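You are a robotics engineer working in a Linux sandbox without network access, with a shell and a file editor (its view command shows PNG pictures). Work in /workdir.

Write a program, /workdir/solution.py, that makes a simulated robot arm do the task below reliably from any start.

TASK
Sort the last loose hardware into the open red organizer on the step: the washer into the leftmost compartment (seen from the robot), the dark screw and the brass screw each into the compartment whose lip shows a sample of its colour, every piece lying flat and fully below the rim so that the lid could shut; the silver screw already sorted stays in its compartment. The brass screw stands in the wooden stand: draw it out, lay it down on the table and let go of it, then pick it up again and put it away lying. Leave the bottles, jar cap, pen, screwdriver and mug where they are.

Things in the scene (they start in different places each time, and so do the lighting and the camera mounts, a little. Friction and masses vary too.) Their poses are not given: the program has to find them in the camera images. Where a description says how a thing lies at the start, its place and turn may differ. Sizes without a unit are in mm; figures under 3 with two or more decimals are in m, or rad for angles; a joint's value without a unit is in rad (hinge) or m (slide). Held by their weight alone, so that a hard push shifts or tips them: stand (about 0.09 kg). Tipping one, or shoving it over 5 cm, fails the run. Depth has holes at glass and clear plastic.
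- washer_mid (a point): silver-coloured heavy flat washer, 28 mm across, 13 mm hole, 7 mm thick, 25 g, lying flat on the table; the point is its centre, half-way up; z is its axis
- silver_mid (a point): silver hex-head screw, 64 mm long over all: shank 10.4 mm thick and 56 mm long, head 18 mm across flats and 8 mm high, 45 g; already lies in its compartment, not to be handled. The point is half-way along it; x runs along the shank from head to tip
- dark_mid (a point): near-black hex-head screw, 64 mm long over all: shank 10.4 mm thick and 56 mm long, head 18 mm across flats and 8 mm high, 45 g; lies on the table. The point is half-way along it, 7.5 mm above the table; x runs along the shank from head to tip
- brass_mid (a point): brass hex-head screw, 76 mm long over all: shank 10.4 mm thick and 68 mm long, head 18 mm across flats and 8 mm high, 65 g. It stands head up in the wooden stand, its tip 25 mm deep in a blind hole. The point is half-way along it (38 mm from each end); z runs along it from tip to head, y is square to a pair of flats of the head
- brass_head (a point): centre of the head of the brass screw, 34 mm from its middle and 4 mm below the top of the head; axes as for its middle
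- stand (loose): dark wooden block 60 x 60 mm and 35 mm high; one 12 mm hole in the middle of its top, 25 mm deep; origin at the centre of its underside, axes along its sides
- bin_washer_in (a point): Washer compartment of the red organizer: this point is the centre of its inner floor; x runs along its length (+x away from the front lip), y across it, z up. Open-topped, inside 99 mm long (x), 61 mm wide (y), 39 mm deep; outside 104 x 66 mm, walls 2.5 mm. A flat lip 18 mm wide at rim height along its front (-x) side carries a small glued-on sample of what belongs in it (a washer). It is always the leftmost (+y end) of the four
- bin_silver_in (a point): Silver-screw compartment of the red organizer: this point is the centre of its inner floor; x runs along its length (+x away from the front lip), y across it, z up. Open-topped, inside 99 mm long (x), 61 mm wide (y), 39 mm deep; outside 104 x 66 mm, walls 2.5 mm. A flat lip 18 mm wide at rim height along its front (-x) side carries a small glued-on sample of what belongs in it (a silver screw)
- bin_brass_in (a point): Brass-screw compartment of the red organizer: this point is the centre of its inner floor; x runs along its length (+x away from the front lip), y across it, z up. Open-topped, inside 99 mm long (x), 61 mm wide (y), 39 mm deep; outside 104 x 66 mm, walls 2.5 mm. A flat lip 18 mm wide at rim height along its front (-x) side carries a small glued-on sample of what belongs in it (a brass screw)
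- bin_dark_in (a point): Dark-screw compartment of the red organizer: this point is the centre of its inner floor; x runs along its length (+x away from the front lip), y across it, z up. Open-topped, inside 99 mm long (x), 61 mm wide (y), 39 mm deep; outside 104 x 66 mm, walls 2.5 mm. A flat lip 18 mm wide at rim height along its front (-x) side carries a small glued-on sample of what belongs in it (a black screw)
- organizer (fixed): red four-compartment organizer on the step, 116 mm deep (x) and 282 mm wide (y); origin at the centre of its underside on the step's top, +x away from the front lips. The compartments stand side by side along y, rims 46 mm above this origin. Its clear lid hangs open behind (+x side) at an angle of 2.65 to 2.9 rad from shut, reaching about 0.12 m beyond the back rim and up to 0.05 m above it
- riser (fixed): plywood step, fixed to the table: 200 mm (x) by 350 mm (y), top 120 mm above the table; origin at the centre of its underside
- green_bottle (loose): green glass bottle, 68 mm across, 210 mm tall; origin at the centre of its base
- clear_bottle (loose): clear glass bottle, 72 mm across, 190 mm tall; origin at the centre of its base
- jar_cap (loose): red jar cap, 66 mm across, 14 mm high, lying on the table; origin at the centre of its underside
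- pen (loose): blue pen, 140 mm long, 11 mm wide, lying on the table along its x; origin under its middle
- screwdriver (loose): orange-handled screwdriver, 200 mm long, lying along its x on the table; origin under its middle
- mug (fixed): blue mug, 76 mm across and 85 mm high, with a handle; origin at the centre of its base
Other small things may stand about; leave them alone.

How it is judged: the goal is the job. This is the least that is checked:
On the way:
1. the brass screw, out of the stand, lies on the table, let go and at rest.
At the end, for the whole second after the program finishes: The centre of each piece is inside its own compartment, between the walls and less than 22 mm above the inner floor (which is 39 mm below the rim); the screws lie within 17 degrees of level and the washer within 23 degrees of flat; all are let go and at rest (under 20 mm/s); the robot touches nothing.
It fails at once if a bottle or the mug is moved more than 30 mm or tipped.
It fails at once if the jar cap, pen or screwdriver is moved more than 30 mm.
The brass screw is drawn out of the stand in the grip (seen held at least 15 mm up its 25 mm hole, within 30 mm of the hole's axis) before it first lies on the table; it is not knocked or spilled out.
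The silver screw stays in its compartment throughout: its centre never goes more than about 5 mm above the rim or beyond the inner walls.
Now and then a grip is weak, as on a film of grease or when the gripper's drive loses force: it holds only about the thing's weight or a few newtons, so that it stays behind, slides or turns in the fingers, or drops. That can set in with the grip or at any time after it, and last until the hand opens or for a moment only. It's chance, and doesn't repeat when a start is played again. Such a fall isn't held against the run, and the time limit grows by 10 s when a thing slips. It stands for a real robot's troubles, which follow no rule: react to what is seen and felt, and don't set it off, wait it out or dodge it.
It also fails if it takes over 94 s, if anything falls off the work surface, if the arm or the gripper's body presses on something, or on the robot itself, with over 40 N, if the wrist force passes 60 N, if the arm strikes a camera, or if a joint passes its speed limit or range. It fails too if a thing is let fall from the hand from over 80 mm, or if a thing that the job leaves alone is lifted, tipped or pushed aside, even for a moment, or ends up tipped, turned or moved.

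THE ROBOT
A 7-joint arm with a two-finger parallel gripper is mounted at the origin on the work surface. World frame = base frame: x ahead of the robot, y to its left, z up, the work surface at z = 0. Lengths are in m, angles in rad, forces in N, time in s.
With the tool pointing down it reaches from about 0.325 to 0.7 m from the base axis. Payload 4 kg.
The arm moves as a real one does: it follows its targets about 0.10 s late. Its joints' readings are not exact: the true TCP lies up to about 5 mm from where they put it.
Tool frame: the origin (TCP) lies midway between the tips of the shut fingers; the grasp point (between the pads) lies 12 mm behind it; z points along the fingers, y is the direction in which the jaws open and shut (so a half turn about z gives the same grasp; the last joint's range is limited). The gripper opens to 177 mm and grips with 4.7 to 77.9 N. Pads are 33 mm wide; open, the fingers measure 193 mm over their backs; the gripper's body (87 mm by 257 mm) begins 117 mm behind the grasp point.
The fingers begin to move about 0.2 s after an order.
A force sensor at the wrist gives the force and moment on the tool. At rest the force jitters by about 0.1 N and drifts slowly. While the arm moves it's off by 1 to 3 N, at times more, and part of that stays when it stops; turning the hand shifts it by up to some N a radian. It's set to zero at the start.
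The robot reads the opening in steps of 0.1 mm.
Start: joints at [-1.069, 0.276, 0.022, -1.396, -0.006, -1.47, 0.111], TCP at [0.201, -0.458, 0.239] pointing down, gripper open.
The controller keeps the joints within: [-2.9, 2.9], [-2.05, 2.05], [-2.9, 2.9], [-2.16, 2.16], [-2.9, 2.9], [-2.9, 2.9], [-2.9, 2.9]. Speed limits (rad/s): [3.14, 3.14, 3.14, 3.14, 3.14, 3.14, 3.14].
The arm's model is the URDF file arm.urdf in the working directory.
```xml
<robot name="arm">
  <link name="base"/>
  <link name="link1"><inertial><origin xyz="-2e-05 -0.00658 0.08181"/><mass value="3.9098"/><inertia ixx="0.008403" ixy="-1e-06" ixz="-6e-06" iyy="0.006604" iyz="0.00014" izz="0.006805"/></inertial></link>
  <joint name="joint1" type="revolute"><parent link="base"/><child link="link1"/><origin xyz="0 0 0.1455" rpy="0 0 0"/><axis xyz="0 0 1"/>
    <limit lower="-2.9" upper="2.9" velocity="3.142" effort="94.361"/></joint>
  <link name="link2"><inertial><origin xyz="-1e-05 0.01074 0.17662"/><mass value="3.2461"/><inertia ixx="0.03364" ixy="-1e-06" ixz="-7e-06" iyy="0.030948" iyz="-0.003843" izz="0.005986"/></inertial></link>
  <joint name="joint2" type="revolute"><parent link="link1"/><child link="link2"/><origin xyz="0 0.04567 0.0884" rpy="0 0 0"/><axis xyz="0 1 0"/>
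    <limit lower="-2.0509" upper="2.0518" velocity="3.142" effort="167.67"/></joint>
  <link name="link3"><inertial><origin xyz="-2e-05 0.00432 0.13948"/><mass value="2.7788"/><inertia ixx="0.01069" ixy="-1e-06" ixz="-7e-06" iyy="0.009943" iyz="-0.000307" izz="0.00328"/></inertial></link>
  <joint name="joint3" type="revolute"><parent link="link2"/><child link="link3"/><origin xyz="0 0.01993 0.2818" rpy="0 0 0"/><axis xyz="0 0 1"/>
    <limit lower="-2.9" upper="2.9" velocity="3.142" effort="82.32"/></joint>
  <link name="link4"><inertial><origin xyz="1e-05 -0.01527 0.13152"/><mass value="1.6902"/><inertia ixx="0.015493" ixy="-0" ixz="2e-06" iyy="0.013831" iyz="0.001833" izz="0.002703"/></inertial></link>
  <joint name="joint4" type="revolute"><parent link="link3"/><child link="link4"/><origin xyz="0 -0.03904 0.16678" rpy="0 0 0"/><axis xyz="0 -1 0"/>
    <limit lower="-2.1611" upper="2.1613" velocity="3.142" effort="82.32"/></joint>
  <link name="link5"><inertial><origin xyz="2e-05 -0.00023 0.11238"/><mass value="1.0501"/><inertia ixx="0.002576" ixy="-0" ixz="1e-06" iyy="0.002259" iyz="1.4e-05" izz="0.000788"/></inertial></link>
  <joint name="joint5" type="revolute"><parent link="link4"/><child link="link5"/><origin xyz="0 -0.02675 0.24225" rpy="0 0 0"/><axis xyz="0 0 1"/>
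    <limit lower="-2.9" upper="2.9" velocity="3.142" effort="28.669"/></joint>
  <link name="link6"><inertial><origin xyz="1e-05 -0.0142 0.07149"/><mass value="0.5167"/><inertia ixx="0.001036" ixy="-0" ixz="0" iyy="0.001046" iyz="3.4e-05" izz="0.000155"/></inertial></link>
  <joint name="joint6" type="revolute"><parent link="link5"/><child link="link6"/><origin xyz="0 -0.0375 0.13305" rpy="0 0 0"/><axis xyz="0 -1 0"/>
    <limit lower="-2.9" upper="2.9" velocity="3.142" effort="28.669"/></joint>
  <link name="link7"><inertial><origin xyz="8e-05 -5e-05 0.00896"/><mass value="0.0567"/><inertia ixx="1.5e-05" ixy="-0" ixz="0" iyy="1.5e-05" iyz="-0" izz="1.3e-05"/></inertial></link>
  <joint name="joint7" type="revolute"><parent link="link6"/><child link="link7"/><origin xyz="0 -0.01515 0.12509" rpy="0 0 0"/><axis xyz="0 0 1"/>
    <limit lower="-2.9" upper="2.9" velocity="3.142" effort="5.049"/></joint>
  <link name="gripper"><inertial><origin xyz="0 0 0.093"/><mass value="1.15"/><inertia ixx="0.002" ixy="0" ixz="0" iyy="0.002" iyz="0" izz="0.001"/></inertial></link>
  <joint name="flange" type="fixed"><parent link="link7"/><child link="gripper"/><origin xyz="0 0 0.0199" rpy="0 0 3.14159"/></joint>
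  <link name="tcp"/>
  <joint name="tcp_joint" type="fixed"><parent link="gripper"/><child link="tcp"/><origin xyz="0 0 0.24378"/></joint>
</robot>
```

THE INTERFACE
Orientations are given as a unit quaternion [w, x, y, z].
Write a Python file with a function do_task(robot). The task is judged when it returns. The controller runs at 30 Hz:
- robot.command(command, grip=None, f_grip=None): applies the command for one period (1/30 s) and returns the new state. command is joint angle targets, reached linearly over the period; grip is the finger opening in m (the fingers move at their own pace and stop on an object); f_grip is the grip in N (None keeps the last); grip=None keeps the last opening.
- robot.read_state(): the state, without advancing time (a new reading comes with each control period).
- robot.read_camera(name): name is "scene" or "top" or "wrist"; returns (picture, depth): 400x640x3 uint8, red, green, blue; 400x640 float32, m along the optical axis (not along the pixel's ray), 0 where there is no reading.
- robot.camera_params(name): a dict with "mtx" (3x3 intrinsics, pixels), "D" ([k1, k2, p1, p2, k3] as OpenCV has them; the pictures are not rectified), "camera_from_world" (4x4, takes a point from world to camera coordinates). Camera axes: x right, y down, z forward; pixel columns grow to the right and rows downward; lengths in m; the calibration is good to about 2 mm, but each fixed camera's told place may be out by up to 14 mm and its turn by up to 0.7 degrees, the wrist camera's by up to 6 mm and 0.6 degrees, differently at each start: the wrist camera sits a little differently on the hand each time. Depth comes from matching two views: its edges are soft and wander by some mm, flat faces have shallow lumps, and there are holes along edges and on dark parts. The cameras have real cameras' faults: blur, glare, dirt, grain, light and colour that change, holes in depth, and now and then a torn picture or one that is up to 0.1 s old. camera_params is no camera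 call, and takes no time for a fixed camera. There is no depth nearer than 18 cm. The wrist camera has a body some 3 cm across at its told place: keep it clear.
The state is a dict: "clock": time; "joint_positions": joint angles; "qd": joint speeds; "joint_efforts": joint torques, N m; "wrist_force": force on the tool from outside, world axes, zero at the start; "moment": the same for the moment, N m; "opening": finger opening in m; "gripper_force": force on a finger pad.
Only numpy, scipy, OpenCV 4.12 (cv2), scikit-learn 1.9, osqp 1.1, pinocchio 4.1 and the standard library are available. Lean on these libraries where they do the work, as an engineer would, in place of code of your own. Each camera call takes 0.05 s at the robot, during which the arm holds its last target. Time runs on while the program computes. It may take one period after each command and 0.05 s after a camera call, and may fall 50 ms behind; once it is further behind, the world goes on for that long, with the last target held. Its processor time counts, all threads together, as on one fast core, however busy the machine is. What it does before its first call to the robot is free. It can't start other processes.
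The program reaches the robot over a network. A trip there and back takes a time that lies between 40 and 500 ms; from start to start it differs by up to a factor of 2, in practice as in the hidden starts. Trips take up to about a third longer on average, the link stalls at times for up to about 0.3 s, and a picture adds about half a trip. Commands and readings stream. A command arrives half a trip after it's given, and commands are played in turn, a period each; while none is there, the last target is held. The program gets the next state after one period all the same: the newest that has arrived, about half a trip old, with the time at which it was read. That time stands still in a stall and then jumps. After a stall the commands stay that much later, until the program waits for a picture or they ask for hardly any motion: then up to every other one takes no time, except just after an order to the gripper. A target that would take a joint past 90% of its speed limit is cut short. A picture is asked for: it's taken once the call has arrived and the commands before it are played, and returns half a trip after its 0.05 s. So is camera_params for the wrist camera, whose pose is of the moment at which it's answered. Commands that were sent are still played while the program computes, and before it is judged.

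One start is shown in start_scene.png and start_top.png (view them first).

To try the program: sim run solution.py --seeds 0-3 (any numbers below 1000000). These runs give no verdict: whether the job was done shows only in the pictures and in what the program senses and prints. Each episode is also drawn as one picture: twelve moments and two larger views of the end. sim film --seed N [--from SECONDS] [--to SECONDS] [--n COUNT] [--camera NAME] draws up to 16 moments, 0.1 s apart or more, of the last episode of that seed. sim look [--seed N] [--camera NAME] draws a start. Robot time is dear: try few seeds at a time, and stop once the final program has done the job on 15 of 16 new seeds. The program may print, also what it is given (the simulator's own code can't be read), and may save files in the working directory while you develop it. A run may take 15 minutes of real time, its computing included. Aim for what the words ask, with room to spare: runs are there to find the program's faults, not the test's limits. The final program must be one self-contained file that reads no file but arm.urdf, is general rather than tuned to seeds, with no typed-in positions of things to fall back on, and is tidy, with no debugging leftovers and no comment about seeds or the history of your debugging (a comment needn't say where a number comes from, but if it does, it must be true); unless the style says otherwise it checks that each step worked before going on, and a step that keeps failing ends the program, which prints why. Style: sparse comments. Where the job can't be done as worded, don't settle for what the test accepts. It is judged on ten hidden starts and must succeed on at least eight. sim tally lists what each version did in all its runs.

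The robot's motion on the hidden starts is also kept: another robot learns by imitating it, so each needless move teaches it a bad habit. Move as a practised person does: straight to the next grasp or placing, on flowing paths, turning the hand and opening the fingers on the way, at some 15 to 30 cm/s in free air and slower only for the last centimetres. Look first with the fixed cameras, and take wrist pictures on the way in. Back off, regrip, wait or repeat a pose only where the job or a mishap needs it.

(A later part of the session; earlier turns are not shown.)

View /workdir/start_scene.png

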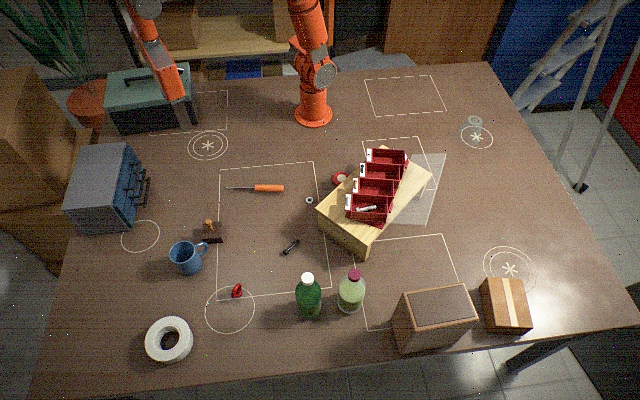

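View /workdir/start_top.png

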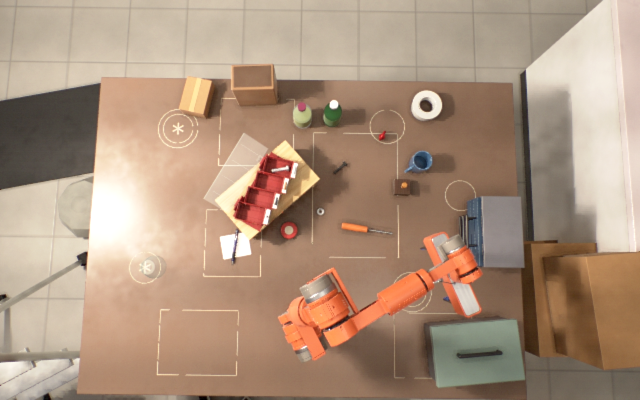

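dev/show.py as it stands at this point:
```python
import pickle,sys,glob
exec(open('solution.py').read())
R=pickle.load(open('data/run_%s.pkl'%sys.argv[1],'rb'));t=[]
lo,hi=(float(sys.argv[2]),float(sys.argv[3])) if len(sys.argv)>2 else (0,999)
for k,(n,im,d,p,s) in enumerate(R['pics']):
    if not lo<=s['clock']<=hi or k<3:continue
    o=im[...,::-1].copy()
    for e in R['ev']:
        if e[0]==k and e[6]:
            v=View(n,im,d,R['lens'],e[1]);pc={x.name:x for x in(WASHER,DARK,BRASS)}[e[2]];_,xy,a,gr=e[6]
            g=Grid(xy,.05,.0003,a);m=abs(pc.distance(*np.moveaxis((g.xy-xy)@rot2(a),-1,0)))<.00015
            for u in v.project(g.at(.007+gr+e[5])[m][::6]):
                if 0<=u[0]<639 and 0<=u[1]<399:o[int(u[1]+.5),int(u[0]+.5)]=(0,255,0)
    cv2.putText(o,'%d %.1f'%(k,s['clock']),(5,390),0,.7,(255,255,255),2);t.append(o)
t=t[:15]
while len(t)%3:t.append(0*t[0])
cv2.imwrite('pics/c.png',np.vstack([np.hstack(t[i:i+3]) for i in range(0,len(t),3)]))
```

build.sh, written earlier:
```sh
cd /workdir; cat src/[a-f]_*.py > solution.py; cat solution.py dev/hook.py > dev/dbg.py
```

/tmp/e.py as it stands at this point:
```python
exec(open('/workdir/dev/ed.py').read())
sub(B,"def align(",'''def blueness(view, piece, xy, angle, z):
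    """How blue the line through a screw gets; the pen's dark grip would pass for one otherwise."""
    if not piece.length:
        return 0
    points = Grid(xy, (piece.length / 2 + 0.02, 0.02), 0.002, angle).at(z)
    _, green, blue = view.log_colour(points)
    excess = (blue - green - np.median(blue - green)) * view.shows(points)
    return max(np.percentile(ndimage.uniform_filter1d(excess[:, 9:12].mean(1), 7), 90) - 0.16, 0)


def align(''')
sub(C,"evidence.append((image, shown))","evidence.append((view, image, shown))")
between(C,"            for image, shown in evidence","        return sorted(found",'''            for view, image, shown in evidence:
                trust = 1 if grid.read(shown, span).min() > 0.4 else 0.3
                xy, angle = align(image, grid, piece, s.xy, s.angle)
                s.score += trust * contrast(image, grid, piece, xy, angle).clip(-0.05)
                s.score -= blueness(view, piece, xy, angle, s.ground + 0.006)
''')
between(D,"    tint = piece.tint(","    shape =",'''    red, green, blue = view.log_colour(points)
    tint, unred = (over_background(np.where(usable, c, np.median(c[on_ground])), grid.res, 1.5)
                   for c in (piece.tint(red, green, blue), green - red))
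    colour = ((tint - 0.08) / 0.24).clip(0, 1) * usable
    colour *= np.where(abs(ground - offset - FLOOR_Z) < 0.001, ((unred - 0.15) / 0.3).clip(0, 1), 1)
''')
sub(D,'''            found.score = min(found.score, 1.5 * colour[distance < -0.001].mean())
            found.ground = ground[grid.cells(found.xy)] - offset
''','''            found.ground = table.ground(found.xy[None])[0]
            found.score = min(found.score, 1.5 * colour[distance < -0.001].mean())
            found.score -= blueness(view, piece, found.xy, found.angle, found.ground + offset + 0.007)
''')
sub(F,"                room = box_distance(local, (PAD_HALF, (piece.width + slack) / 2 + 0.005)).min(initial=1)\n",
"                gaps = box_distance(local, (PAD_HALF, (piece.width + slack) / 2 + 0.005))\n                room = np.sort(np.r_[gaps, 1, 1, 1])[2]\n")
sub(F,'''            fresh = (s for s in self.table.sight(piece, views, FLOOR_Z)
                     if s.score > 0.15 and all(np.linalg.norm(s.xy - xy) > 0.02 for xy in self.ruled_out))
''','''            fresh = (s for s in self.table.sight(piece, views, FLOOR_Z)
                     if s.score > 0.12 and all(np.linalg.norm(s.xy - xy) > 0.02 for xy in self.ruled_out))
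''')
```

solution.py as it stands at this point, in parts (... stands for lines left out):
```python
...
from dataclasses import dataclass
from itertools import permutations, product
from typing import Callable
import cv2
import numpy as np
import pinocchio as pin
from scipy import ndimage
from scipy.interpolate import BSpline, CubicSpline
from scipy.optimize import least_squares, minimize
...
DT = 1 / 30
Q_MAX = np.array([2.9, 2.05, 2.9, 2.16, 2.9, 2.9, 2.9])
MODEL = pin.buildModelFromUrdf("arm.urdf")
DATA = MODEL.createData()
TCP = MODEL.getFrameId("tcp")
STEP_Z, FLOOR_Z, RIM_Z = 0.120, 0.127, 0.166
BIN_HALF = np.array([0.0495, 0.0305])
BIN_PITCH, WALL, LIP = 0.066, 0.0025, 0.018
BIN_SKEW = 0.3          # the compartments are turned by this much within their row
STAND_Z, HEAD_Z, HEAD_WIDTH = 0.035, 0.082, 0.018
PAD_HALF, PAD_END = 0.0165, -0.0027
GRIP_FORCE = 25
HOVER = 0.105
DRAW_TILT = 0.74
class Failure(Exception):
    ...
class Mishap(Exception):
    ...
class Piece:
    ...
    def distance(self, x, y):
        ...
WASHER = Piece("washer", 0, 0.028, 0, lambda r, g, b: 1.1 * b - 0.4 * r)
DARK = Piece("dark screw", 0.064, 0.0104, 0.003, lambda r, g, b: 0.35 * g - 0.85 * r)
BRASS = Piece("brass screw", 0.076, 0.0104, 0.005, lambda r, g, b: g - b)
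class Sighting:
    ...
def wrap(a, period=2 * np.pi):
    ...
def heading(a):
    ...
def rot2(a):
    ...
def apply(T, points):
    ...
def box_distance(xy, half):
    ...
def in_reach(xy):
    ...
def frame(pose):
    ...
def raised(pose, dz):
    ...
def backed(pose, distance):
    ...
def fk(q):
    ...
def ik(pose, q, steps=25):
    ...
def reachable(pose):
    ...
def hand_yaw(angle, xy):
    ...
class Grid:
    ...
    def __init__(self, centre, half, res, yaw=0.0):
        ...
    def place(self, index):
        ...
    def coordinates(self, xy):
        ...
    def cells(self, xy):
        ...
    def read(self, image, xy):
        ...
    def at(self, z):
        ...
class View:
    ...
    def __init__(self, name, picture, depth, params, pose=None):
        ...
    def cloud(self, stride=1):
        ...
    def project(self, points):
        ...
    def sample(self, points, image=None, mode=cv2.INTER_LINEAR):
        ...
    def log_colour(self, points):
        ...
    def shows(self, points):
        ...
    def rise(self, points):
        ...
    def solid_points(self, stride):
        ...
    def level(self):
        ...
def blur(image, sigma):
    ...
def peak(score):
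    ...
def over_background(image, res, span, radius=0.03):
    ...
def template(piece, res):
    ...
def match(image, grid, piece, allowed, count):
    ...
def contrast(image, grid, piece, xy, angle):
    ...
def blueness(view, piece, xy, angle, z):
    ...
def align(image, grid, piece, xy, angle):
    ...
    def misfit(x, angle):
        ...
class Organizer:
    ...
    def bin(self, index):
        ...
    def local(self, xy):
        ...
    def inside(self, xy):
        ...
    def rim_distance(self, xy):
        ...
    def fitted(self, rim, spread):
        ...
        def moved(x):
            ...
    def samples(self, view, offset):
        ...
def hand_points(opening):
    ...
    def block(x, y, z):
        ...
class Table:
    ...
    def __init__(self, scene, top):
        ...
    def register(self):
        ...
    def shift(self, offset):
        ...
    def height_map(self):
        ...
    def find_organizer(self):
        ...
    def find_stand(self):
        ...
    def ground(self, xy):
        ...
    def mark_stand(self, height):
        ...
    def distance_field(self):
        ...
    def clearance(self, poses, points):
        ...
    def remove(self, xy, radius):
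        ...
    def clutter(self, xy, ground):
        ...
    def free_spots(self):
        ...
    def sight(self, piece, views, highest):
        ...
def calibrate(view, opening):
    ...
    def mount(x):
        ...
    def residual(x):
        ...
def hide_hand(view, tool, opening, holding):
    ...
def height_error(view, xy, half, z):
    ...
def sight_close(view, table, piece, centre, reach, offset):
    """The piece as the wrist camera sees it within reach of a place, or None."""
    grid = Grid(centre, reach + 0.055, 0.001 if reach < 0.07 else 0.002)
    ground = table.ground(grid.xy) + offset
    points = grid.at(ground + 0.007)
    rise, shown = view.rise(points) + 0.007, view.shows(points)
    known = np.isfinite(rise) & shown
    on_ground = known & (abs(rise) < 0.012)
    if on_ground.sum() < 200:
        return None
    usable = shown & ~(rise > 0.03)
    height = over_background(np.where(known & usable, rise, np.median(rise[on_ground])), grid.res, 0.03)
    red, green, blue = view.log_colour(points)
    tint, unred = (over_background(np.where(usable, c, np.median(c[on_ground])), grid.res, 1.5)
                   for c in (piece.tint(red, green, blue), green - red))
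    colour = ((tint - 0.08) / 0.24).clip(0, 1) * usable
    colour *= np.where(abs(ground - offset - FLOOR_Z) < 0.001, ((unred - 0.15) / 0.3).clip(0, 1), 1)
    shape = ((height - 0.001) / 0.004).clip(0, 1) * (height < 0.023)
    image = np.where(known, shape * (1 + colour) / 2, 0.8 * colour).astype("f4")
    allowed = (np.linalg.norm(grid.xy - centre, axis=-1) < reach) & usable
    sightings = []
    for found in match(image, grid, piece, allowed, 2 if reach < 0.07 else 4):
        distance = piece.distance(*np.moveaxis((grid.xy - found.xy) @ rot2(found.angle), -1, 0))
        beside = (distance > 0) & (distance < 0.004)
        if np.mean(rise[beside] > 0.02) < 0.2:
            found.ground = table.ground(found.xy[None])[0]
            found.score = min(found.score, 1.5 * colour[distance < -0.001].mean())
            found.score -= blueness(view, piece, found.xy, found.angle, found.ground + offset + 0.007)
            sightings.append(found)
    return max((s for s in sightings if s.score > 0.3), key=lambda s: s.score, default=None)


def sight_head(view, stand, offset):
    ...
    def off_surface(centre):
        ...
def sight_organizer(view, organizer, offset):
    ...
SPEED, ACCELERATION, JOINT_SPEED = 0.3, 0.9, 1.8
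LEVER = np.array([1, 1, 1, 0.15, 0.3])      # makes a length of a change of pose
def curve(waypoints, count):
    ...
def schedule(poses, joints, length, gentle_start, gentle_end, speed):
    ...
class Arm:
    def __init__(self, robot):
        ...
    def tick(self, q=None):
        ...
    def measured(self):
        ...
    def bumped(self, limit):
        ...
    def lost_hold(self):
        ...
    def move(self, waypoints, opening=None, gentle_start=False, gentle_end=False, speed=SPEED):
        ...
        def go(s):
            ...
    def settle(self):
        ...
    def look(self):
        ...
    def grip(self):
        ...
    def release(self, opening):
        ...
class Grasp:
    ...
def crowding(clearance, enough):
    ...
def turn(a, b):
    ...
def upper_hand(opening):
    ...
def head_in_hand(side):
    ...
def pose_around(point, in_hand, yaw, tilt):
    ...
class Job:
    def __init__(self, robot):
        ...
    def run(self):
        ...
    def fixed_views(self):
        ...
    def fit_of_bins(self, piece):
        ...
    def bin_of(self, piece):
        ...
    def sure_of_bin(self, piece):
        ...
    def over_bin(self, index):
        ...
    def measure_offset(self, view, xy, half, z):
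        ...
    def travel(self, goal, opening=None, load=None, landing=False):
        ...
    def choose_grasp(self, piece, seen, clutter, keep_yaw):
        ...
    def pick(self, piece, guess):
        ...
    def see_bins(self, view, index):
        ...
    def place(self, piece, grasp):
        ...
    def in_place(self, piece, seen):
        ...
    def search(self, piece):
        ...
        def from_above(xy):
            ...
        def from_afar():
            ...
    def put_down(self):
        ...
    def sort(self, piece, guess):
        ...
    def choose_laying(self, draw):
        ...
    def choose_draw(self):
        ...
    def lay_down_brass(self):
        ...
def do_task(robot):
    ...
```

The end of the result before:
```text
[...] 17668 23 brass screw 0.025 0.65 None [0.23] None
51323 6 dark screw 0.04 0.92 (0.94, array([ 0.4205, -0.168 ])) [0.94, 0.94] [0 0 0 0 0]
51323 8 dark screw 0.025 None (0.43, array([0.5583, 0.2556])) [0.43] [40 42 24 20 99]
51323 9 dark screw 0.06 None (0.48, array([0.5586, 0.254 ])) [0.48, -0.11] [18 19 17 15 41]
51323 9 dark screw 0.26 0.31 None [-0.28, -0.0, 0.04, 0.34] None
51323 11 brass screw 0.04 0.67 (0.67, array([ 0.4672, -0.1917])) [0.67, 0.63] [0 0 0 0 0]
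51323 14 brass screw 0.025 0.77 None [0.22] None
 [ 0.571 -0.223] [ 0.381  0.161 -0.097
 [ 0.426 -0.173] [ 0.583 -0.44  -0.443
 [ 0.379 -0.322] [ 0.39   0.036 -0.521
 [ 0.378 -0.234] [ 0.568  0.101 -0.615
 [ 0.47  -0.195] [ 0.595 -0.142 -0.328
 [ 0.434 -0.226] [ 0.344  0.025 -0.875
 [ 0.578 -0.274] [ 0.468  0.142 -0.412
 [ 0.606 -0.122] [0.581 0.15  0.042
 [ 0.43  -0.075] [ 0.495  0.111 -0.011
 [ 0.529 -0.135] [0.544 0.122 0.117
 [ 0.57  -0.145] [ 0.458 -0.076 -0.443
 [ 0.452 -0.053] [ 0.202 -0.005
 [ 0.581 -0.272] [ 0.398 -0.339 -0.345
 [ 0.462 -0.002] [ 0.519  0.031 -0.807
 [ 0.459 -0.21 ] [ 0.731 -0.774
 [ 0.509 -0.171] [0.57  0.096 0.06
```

```bash
cd /workdir; cat > /tmp/e.py <<'E'
exec(open('/workdir/dev/ed.py').read())
between(D,"    tint, unred =","    shape =",'''    tint, in_bin = piece.tint(red, green, blue), abs(ground - offset - FLOOR_Z) < 0.001
    for part in (in_bin, ~in_bin):
        if np.any(part & on_ground):
            tint[part] -= np.median(tint[part & on_ground])
    colour = ((over_background(tint * usable, grid.res, 1.5) - 0.08) / 0.24).clip(0, 1) * usable
    if piece is DARK and np.any(in_bin & on_ground):        # shadows on the floor are dark too, but red
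        grey = green - red - np.median((green - red)[in_bin & on_ground])
        colour *= np.where(in_bin, ((grey - 0.15) / 0.3).clip(0, 1), 1)
''')
sub(D,"2 if reach < 0.07 else 4","2 if reach < 0.07 else 7")
E
python /tmp/e.py; sh dev/build.sh;export OMP_NUM_THREADS=1; python dev/replay.py 17668 51323|cut -c1-100; sim run dev/dbg.py --seeds 0,2,11
```

```text
17668 3 washer 0.04 0.97 (0.97, array([ 0.4965, -0.0187])) [0.97] [0 0 0 0 0]
17668 5 washer 0.025 0.99 (0.96, array([0.3857, 0.3464])) [0.96] [ 2  1  5 19 74]
17668 6 dark screw 0.04 0.65 (0.72, array([ 0.5721, -0.2177])) [0.68, 0.72] [0 0 0 0 0]
17668 8 dark screw 0.025 None (0.57, array([0.4435, 0.3155])) [0.57] [ 0  3 49 29 14]
17668 9 dark screw 0.06 None (0.68, array([0.4434, 0.3153])) [0.68, 0.48] [0 0 0 0 9]
17668 9 dark screw 0.26 None (0.74, array([0.4434, 0.3148])) [-0.24, 0.74, 0.45, 0.05, -0.29, -0.02,
17668 12 dark screw 0.04 None None [-0.07, 0.17] None
17668 13 dark screw 0.04 None None [-0.06, -0.1] None
17668 14 dark screw 0.06 None None [0.13, 0.08] None
17668 14 dark screw 0.26 None None [0.2, 0.13, -0.21, 0.19, 0.0, 0.03, 0.02] None
17668 17 dark screw 0.06 0.4 (0.63, array([0.4463, 0.3184])) [0.63, 0.63] [ 0  0  0  0 11]
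17668 19 brass screw 0.04 0.86 (0.86, array([ 0.4863, -0.0435])) [0.85, 0.86] [0 1 0 0 0]
17668 20 brass screw 0.06 0.77 (0.77, array([ 0.4859, -0.045 ])) [0.75, 0.77] [0 0 0 0 1]
17668 21 brass screw 0.04 0.77 (0.77, array([ 0.4858, -0.046 ])) [0.77, 0.76] [0 0 0 0 0]
17668 23 brass screw 0.025 0.65 (0.69, array([0.5589, 0.2471])) [0.69] [ 2  0  5 27 53]
51323 3 washer 0.04 0.6 (0.6, array([ 0.509, -0.13 ])) [0.6] [0 0 0 0 0]
51323 5 washer 0.025 0.99 (0.79, array([0.4958, 0.2897])) [0.79] [ 2  0  8 27 76]
51323 6 dark screw 0.04 0.92 (0.94, array([ 0.4205, -0.168 ])) [0.94, 0.94] [0 0 0 0 0]
51323 8 dark screw 0.025 None (0.43, array([0.5583, 0.2557])) [0.43] [42 42 24 19 98]
51323 9 dark screw 0.06 None (0.47, array([0.559, 0.255])) [0.47, -0.1] [20 19 15 18 42]
51323 9 dark screw 0.26 0.31 (0.51, array([0.5589, 0.2549])) [0.51, -0.28, -0.0, 0.34, -0.0, -0.12, 
51323 11 brass screw 0.04 0.67 (0.67, array([ 0.4672, -0.1917])) [0.67, 0.63] [0 0 0 0 0]
51323 14 brass screw 0.025 0.77 (0.78, array([0.6547, 0.1714])) [0.78] [ 0  0  3 79 16]
seed 0: ran (40.43 s, 0.95 s of it while the program computed)
  peaks (forces smoothed over 0.04 s; joint_speed as a share of its limit): {'wrist_N': 6.28, 'joint_speed': 0.37}
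  printed:
      3.7   sight_close ('washer', 0.04, 'off -3.5', ('0.72', array([ 0.509, -0.13 ]), array([-7.,  7.]), '0.00', 0.0))
      3.7   choose_grasp (array([ 0.509 , -0.13  ,  0.002 ,  0.1554,  0.    ]), 0.046, array([0.04], dtype=float32))
      5.4   grip (0.02664, 25.0)
      8.0   see_bins (True, 0, 'off -4.6', [[-1.0, 0.3, -1.0], [-1.0, -0.8, 0.7]])
      9.9   sight_close ('washer', 0.025, 'off -4.6', ('0.78', array([0.4963, 0.2926]), array([0., 0.]), '0.00', 0.127))
      9.9 The washer lies in its compartment.
     13.1   sight_close ('dark screw', 0.04, 'off -3.1', ('0.95', array([ 0.4203, -0.1673]), array([-8.324 ,  3.5834]), '4.78', 0.0))
     13.2   choose_grasp (array([ 0.4201, -0.1643,  0.002 ,  1.634 ,  0.    ]), 0.028, array([0.0391], dtype=float32))
     14.8   grip (0.009879, 25.0)
     17.9   see_bins (True, 2, 'off -5.0', [[-2.0, 0.3, -1.0], [-2.0, -0.8, 0.7]])
     19.6   sight_close ('dark screw', 0.025, 'off -5.0', ('0.77', array([0.602 , 0.2105]), array([-0.0021, -1.3734]), '4.36', 0.127))
     19.6 The dark screw lies in its compartment.
     19.7   choose_draw (array([ 0.5316, -0.2937,  0.0704,  0.4545, -0.74  ]), array([ 0.4776, -0.1712,  0.013 ,  0.8545,  0.74  ]))
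     23.3   sight_head (array([ 0.5351, -0.2937,  0.0783]), array([ 2.1324, -0.6748]))
     25.0   grip (0.017538, 25.0)
     31.4   sight_close ('brass screw', 0.04, 'off -3.3', ('0.74', array([ 0.4586, -0.1857]), array([-4.3614,  2.3171]), '4.06', 0.0))
     31.4   choose_grasp (array([ 0.4617, -0.1817,  0.002 ,  0.918 ,  0.    ]), 0.028, array([0.04], dtype=float32))
     33.2   grip (0.009879, 25.0)
     36.3   see_bins (True, 3, 'off -5.4', [[-3.0, -0.2, -1.0], [-3.0, -1.7, 0.7]])
     37.9   sight_close ('brass screw', 0.025, 'off -5.4', ('0.77', array([0.6544, 0.1704]), array([-0.403 , -1.3964]), '4.36', 0.127))
     37.9 The brass screw lies in its compartment.
     39.1 key 51323
seed 2: ran (39.79 s, 0.9 s of it while the program computed)
  peaks (forces smoothed over 0.04 s; joint_speed as a share of its limit): {'wrist_N': 5.54, 'joint_speed': 0.39}
  printed:
      3.7   sight_close ('washer', 0.04, 'off -3.1', ('0.97', array([ 0.4611, -0.139 ]), array([ 0.5244, -1.4712]), '0.00', 0.0))
      3.7   choose_grasp (array([ 0.4611, -0.139 ,  0.002 ,  0.4172,  0.    ]), 0.046, array([0.01], dtype=float32))
      5.4   grip (0.026085, 25.0)
      8.1   see_bins (True, 0, 'off -3.5', [[0.6, -0.9, -0.7], [-1.0, -1.0, 1.0]])
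     10.0   sight_close ('washer', 0.025, 'off -3.5', ('0.99', array([0.4537, 0.1607]), array([0., 1.]), '0.00', 0.127))
     10.0 The washer lies in its compartment.
     13.5   sight_close ('dark screw', 0.04, 'off -3.5', ('0.63', array([ 0.3817, -0.317 ]), array([2.5105, 2.9713]), '2.33', 0.0))
     13.5   choose_grasp (array([ 0.3837, -0.3191,  0.002 , -0.8122,  0.    ]), 0.028, array([0.04], dtype=float32))
     15.1   grip (0.009879, 25.0)
     18.4   see_bins (True, 1, 'off -4.1', [[0.6, -0.9, -0.7], [-1.0, -1.0, 1.0]])
     20.3   sight_close ('dark screw', 0.025, 'off -4.1', ('0.35', array([0.4953, 0.1078]), array([0.283 , 0.5419]), '4.10', 0.127))
     20.3 The dark screw lies in its compartment.
     20.3   choose_draw (array([ 0.539 , -0.4318,  0.0704,  0.1927, -0.74  ]), array([ 0.4674, -0.2922,  0.013 ,  0.1927,  0.74  ]))
     23.8   sight_head (array([ 0.5449, -0.4285,  0.0777]), array([4.3834, 2.9586]))
     25.3   grip (0.017871, 25.0)
     31.3   sight_close ('brass screw', 0.04, 'off -3.6', ('0.70', array([ 0.4447, -0.2926]), array([-0.7874,  3.8876]), '3.38', 0.0))
     31.3   choose_grasp (array([ 0.4496, -0.2914,  0.002 ,  0.2401,  0.    ]), 0.028, array([0.04], dtype=float32))
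     33.0   grip (0.009879, 25.0)
     35.7   see_bins (True, 3, 'off -4.0', [[0.6, -1.8, -0.7], [-1.9, -2.0, 1.0]])
     37.3   sight_close ('brass screw', 0.025, 'off -4.0', ('0.59', array([0.5753, 0.0011]), array([-0.7516, -0.5002]), '4.12', 0.127))
     37.3 The brass screw lies in its compartment.
     38.4 key 62547
seed 11: ran (51.32 s, 1.98 s of it while the program computed)
  peaks (forces smoothed over 0.04 s; joint_speed as a share of its limit): {'wrist_N': 5.68, 'joint_speed': 0.37}
  printed:
      4.2   sight_close ('washer', 0.04, 'off -5.0', ('0.86', array([ 0.568, -0.11 ]), array([5.4972, 1.4883]), '0.00', 0.0))
      4.2   choose_grasp (array([ 0.5742, -0.105 ,  0.0069,  0.679 , -0.3   ]), 0.046, array([0.0189], dtype=float32))
      5.9   grip (0.025863, 25.0)
      8.7   see_bins (True, 0, 'off -5.7', [[0.0, -0.9, -0.8], [0.0, -1.0, 1.0]])
     10.6   sight_close ('washer', 0.025, 'off -5.7', ('0.89', array([0.463 , 0.2448]), array([0., 0.]), '0.00', 0.127))
     10.6 The washer lies in its compartment.
     14.3   sight_close ('dark screw', 0.04, 'off -4.3', None)
     14.4   sight_close ('dark screw', 0.04, 'off -4.5', None)
     14.4 The dark screw: it is not where it was expected.
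     15.7   sight_close ('dark screw', 0.06, 'off -4.5', None)
     15.8   sight_close ('dark screw', 0.26, 'off -4.5', None)
     19.2   sight_close ('dark screw', 0.06, 'off -4.5', None)
     19.4   sight_close ('dark screw', 0.26, 'off -4.5', None)
     25.6   sight_close ('dark screw', 0.04, 'off -3.6', ('0.75', array([ 0.4539, -0.0491]), array([-1.8452,  3.3912]), '3.86', 0.0))
     25.6   choose_grasp (array([ 0.4562, -0.0472,  0.002 ,  0.7204,  0.    ]), 0.028, array([0.0131], dtype=float32))
     27.3   grip (0.009879, 25.0)
     29.9   see_bins (True, 1, 'off -5.1', [[0.0, -0.9, -0.8], [0.0, -1.0, 1.0]])
     31.5   sight_close ('dark screw', 0.025, 'off -5.1', ('0.81', array([0.5036, 0.1927]), array([-0.48 , -0.211]), '4.10', 0.127))
     31.5 The dark screw lies in its compartment.
     31.5   choose_draw (array([ 0.5839, -0.3738,  0.0704,  0.1779, -0.74  ]), array([ 0.486 , -0.2989,  0.013 ,  1.0779,  0.74  ]))
     35.2   sight_head (array([ 0.5794, -0.3737,  0.0763]), array([-6.1138, -0.1903]))
     36.7   grip (0.018981, 25.0)
     42.6   sight_close ('brass screw', 0.04, 'off -4.1', ('0.76', array([ 0.4752, -0.3177]), array([-0.3043,  0.7975]), '4.17', 0.0))
     42.6   choose_grasp (array([ 0.4778, -0.3134,  0.002 ,  1.0331,  0.    ]), 0.028, array([0.04], dtype=float32))
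     44.2   grip (0.009879, 25.0)
     47.3   see_bins (True, 3, 'off -5.0', [[0.1, -1.8, -0.8], [-1.0, -2.0, 1.0]])
     48.9   sight_close ('brass screw', 0.025, 'off -5.0', ('0.79', array([0.5827, 0.0861]), array([-1.5097, -1.4075]), '4.11', 0.127))
     48.9 The brass screw lies in its compartment.
     50.0 key 34066
seed 0 drawn, picture: /workdir/pics/film_26_0.png
seed 2 drawn, picture: /workdir/pics/film_26_2.png
seed 11 drawn, picture: /workdir/pics/film_26_11.png
3 run
```

```bash
cd /workdir; export OMP_NUM_THREADS=1; python dev/show.py 34066 0 32; cp pics/c.png pics/d.png; python dev/replay.py 34066 62547 | cut -c1-150; sim film --seed 2 --from 24.5 --to 32 --n 16 --camera wrist
```

View /workdir/pics/d.png

View /workdir/pics/c.png

```text
34066 3 washer 0.04 0.86 (0.86, array([ 0.568, -0.11 ])) [0.86] [0 0 0 0 1]
34066 5 washer 0.025 0.89 (0.89, array([0.463 , 0.2448])) [0.89] [ 1  3  7 27 58]
34066 6 dark screw 0.04 None None [0.47, 0.46] None
34066 7 dark screw 0.04 None None [0.51, 0.09] None
34066 8 dark screw 0.06 None None [0.22, 0.01] None
34066 8 dark screw 0.26 None None [-0.42, -0.24, 0.47, 0.12, 0.33, 0.09, 0.01] None
34066 11 dark screw 0.06 None None [0.06, -0.24] None
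34066 11 dark screw 0.26 None None [-0.12, 0.08, -0.0, 0.16, -0.6, -0.02, -0.12] None
34066 14 dark screw 0.04 0.75 (0.75, array([ 0.4539, -0.0491])) [0.75, 0.71] [0 0 1 0 0]
34066 16 dark screw 0.025 0.81 (0.81, array([0.5036, 0.1927])) [0.81] [ 0  6 51 26 11]
34066 18 brass screw 0.04 0.76 (0.76, array([ 0.4752, -0.3177])) [0.76, 0.76] [0 0 0 0 0]
34066 20 brass screw 0.025 0.79 (0.79, array([0.5827, 0.0861])) [0.79] [ 0  0  9 76  5]
62547 3 washer 0.04 0.97 (0.97, array([ 0.4611, -0.139 ])) [0.97] [0 0 0 0 0]
62547 5 washer 0.025 0.99 (0.99, array([0.4537, 0.1607])) [0.99] [ 0  0 11 28 74]
62547 6 dark screw 0.04 0.63 (0.63, array([ 0.3817, -0.317 ])) [0.63, 0.61] [0 0 0 0 0]
62547 8 dark screw 0.025 0.35 (0.34, array([0.4953, 0.1079])) [0.41] [ 0  1 47 35 17]
62547 10 brass screw 0.04 0.7 (0.7, array([ 0.4447, -0.2926])) [0.7, 0.65] [0 0 0 0 0]
62547 12 brass screw 0.025 0.59 (0.59, array([0.5753, 0.0011])) [0.59] [ 0  0  6 97  3]
picture: /workdir/pics/part_0_2.png
```

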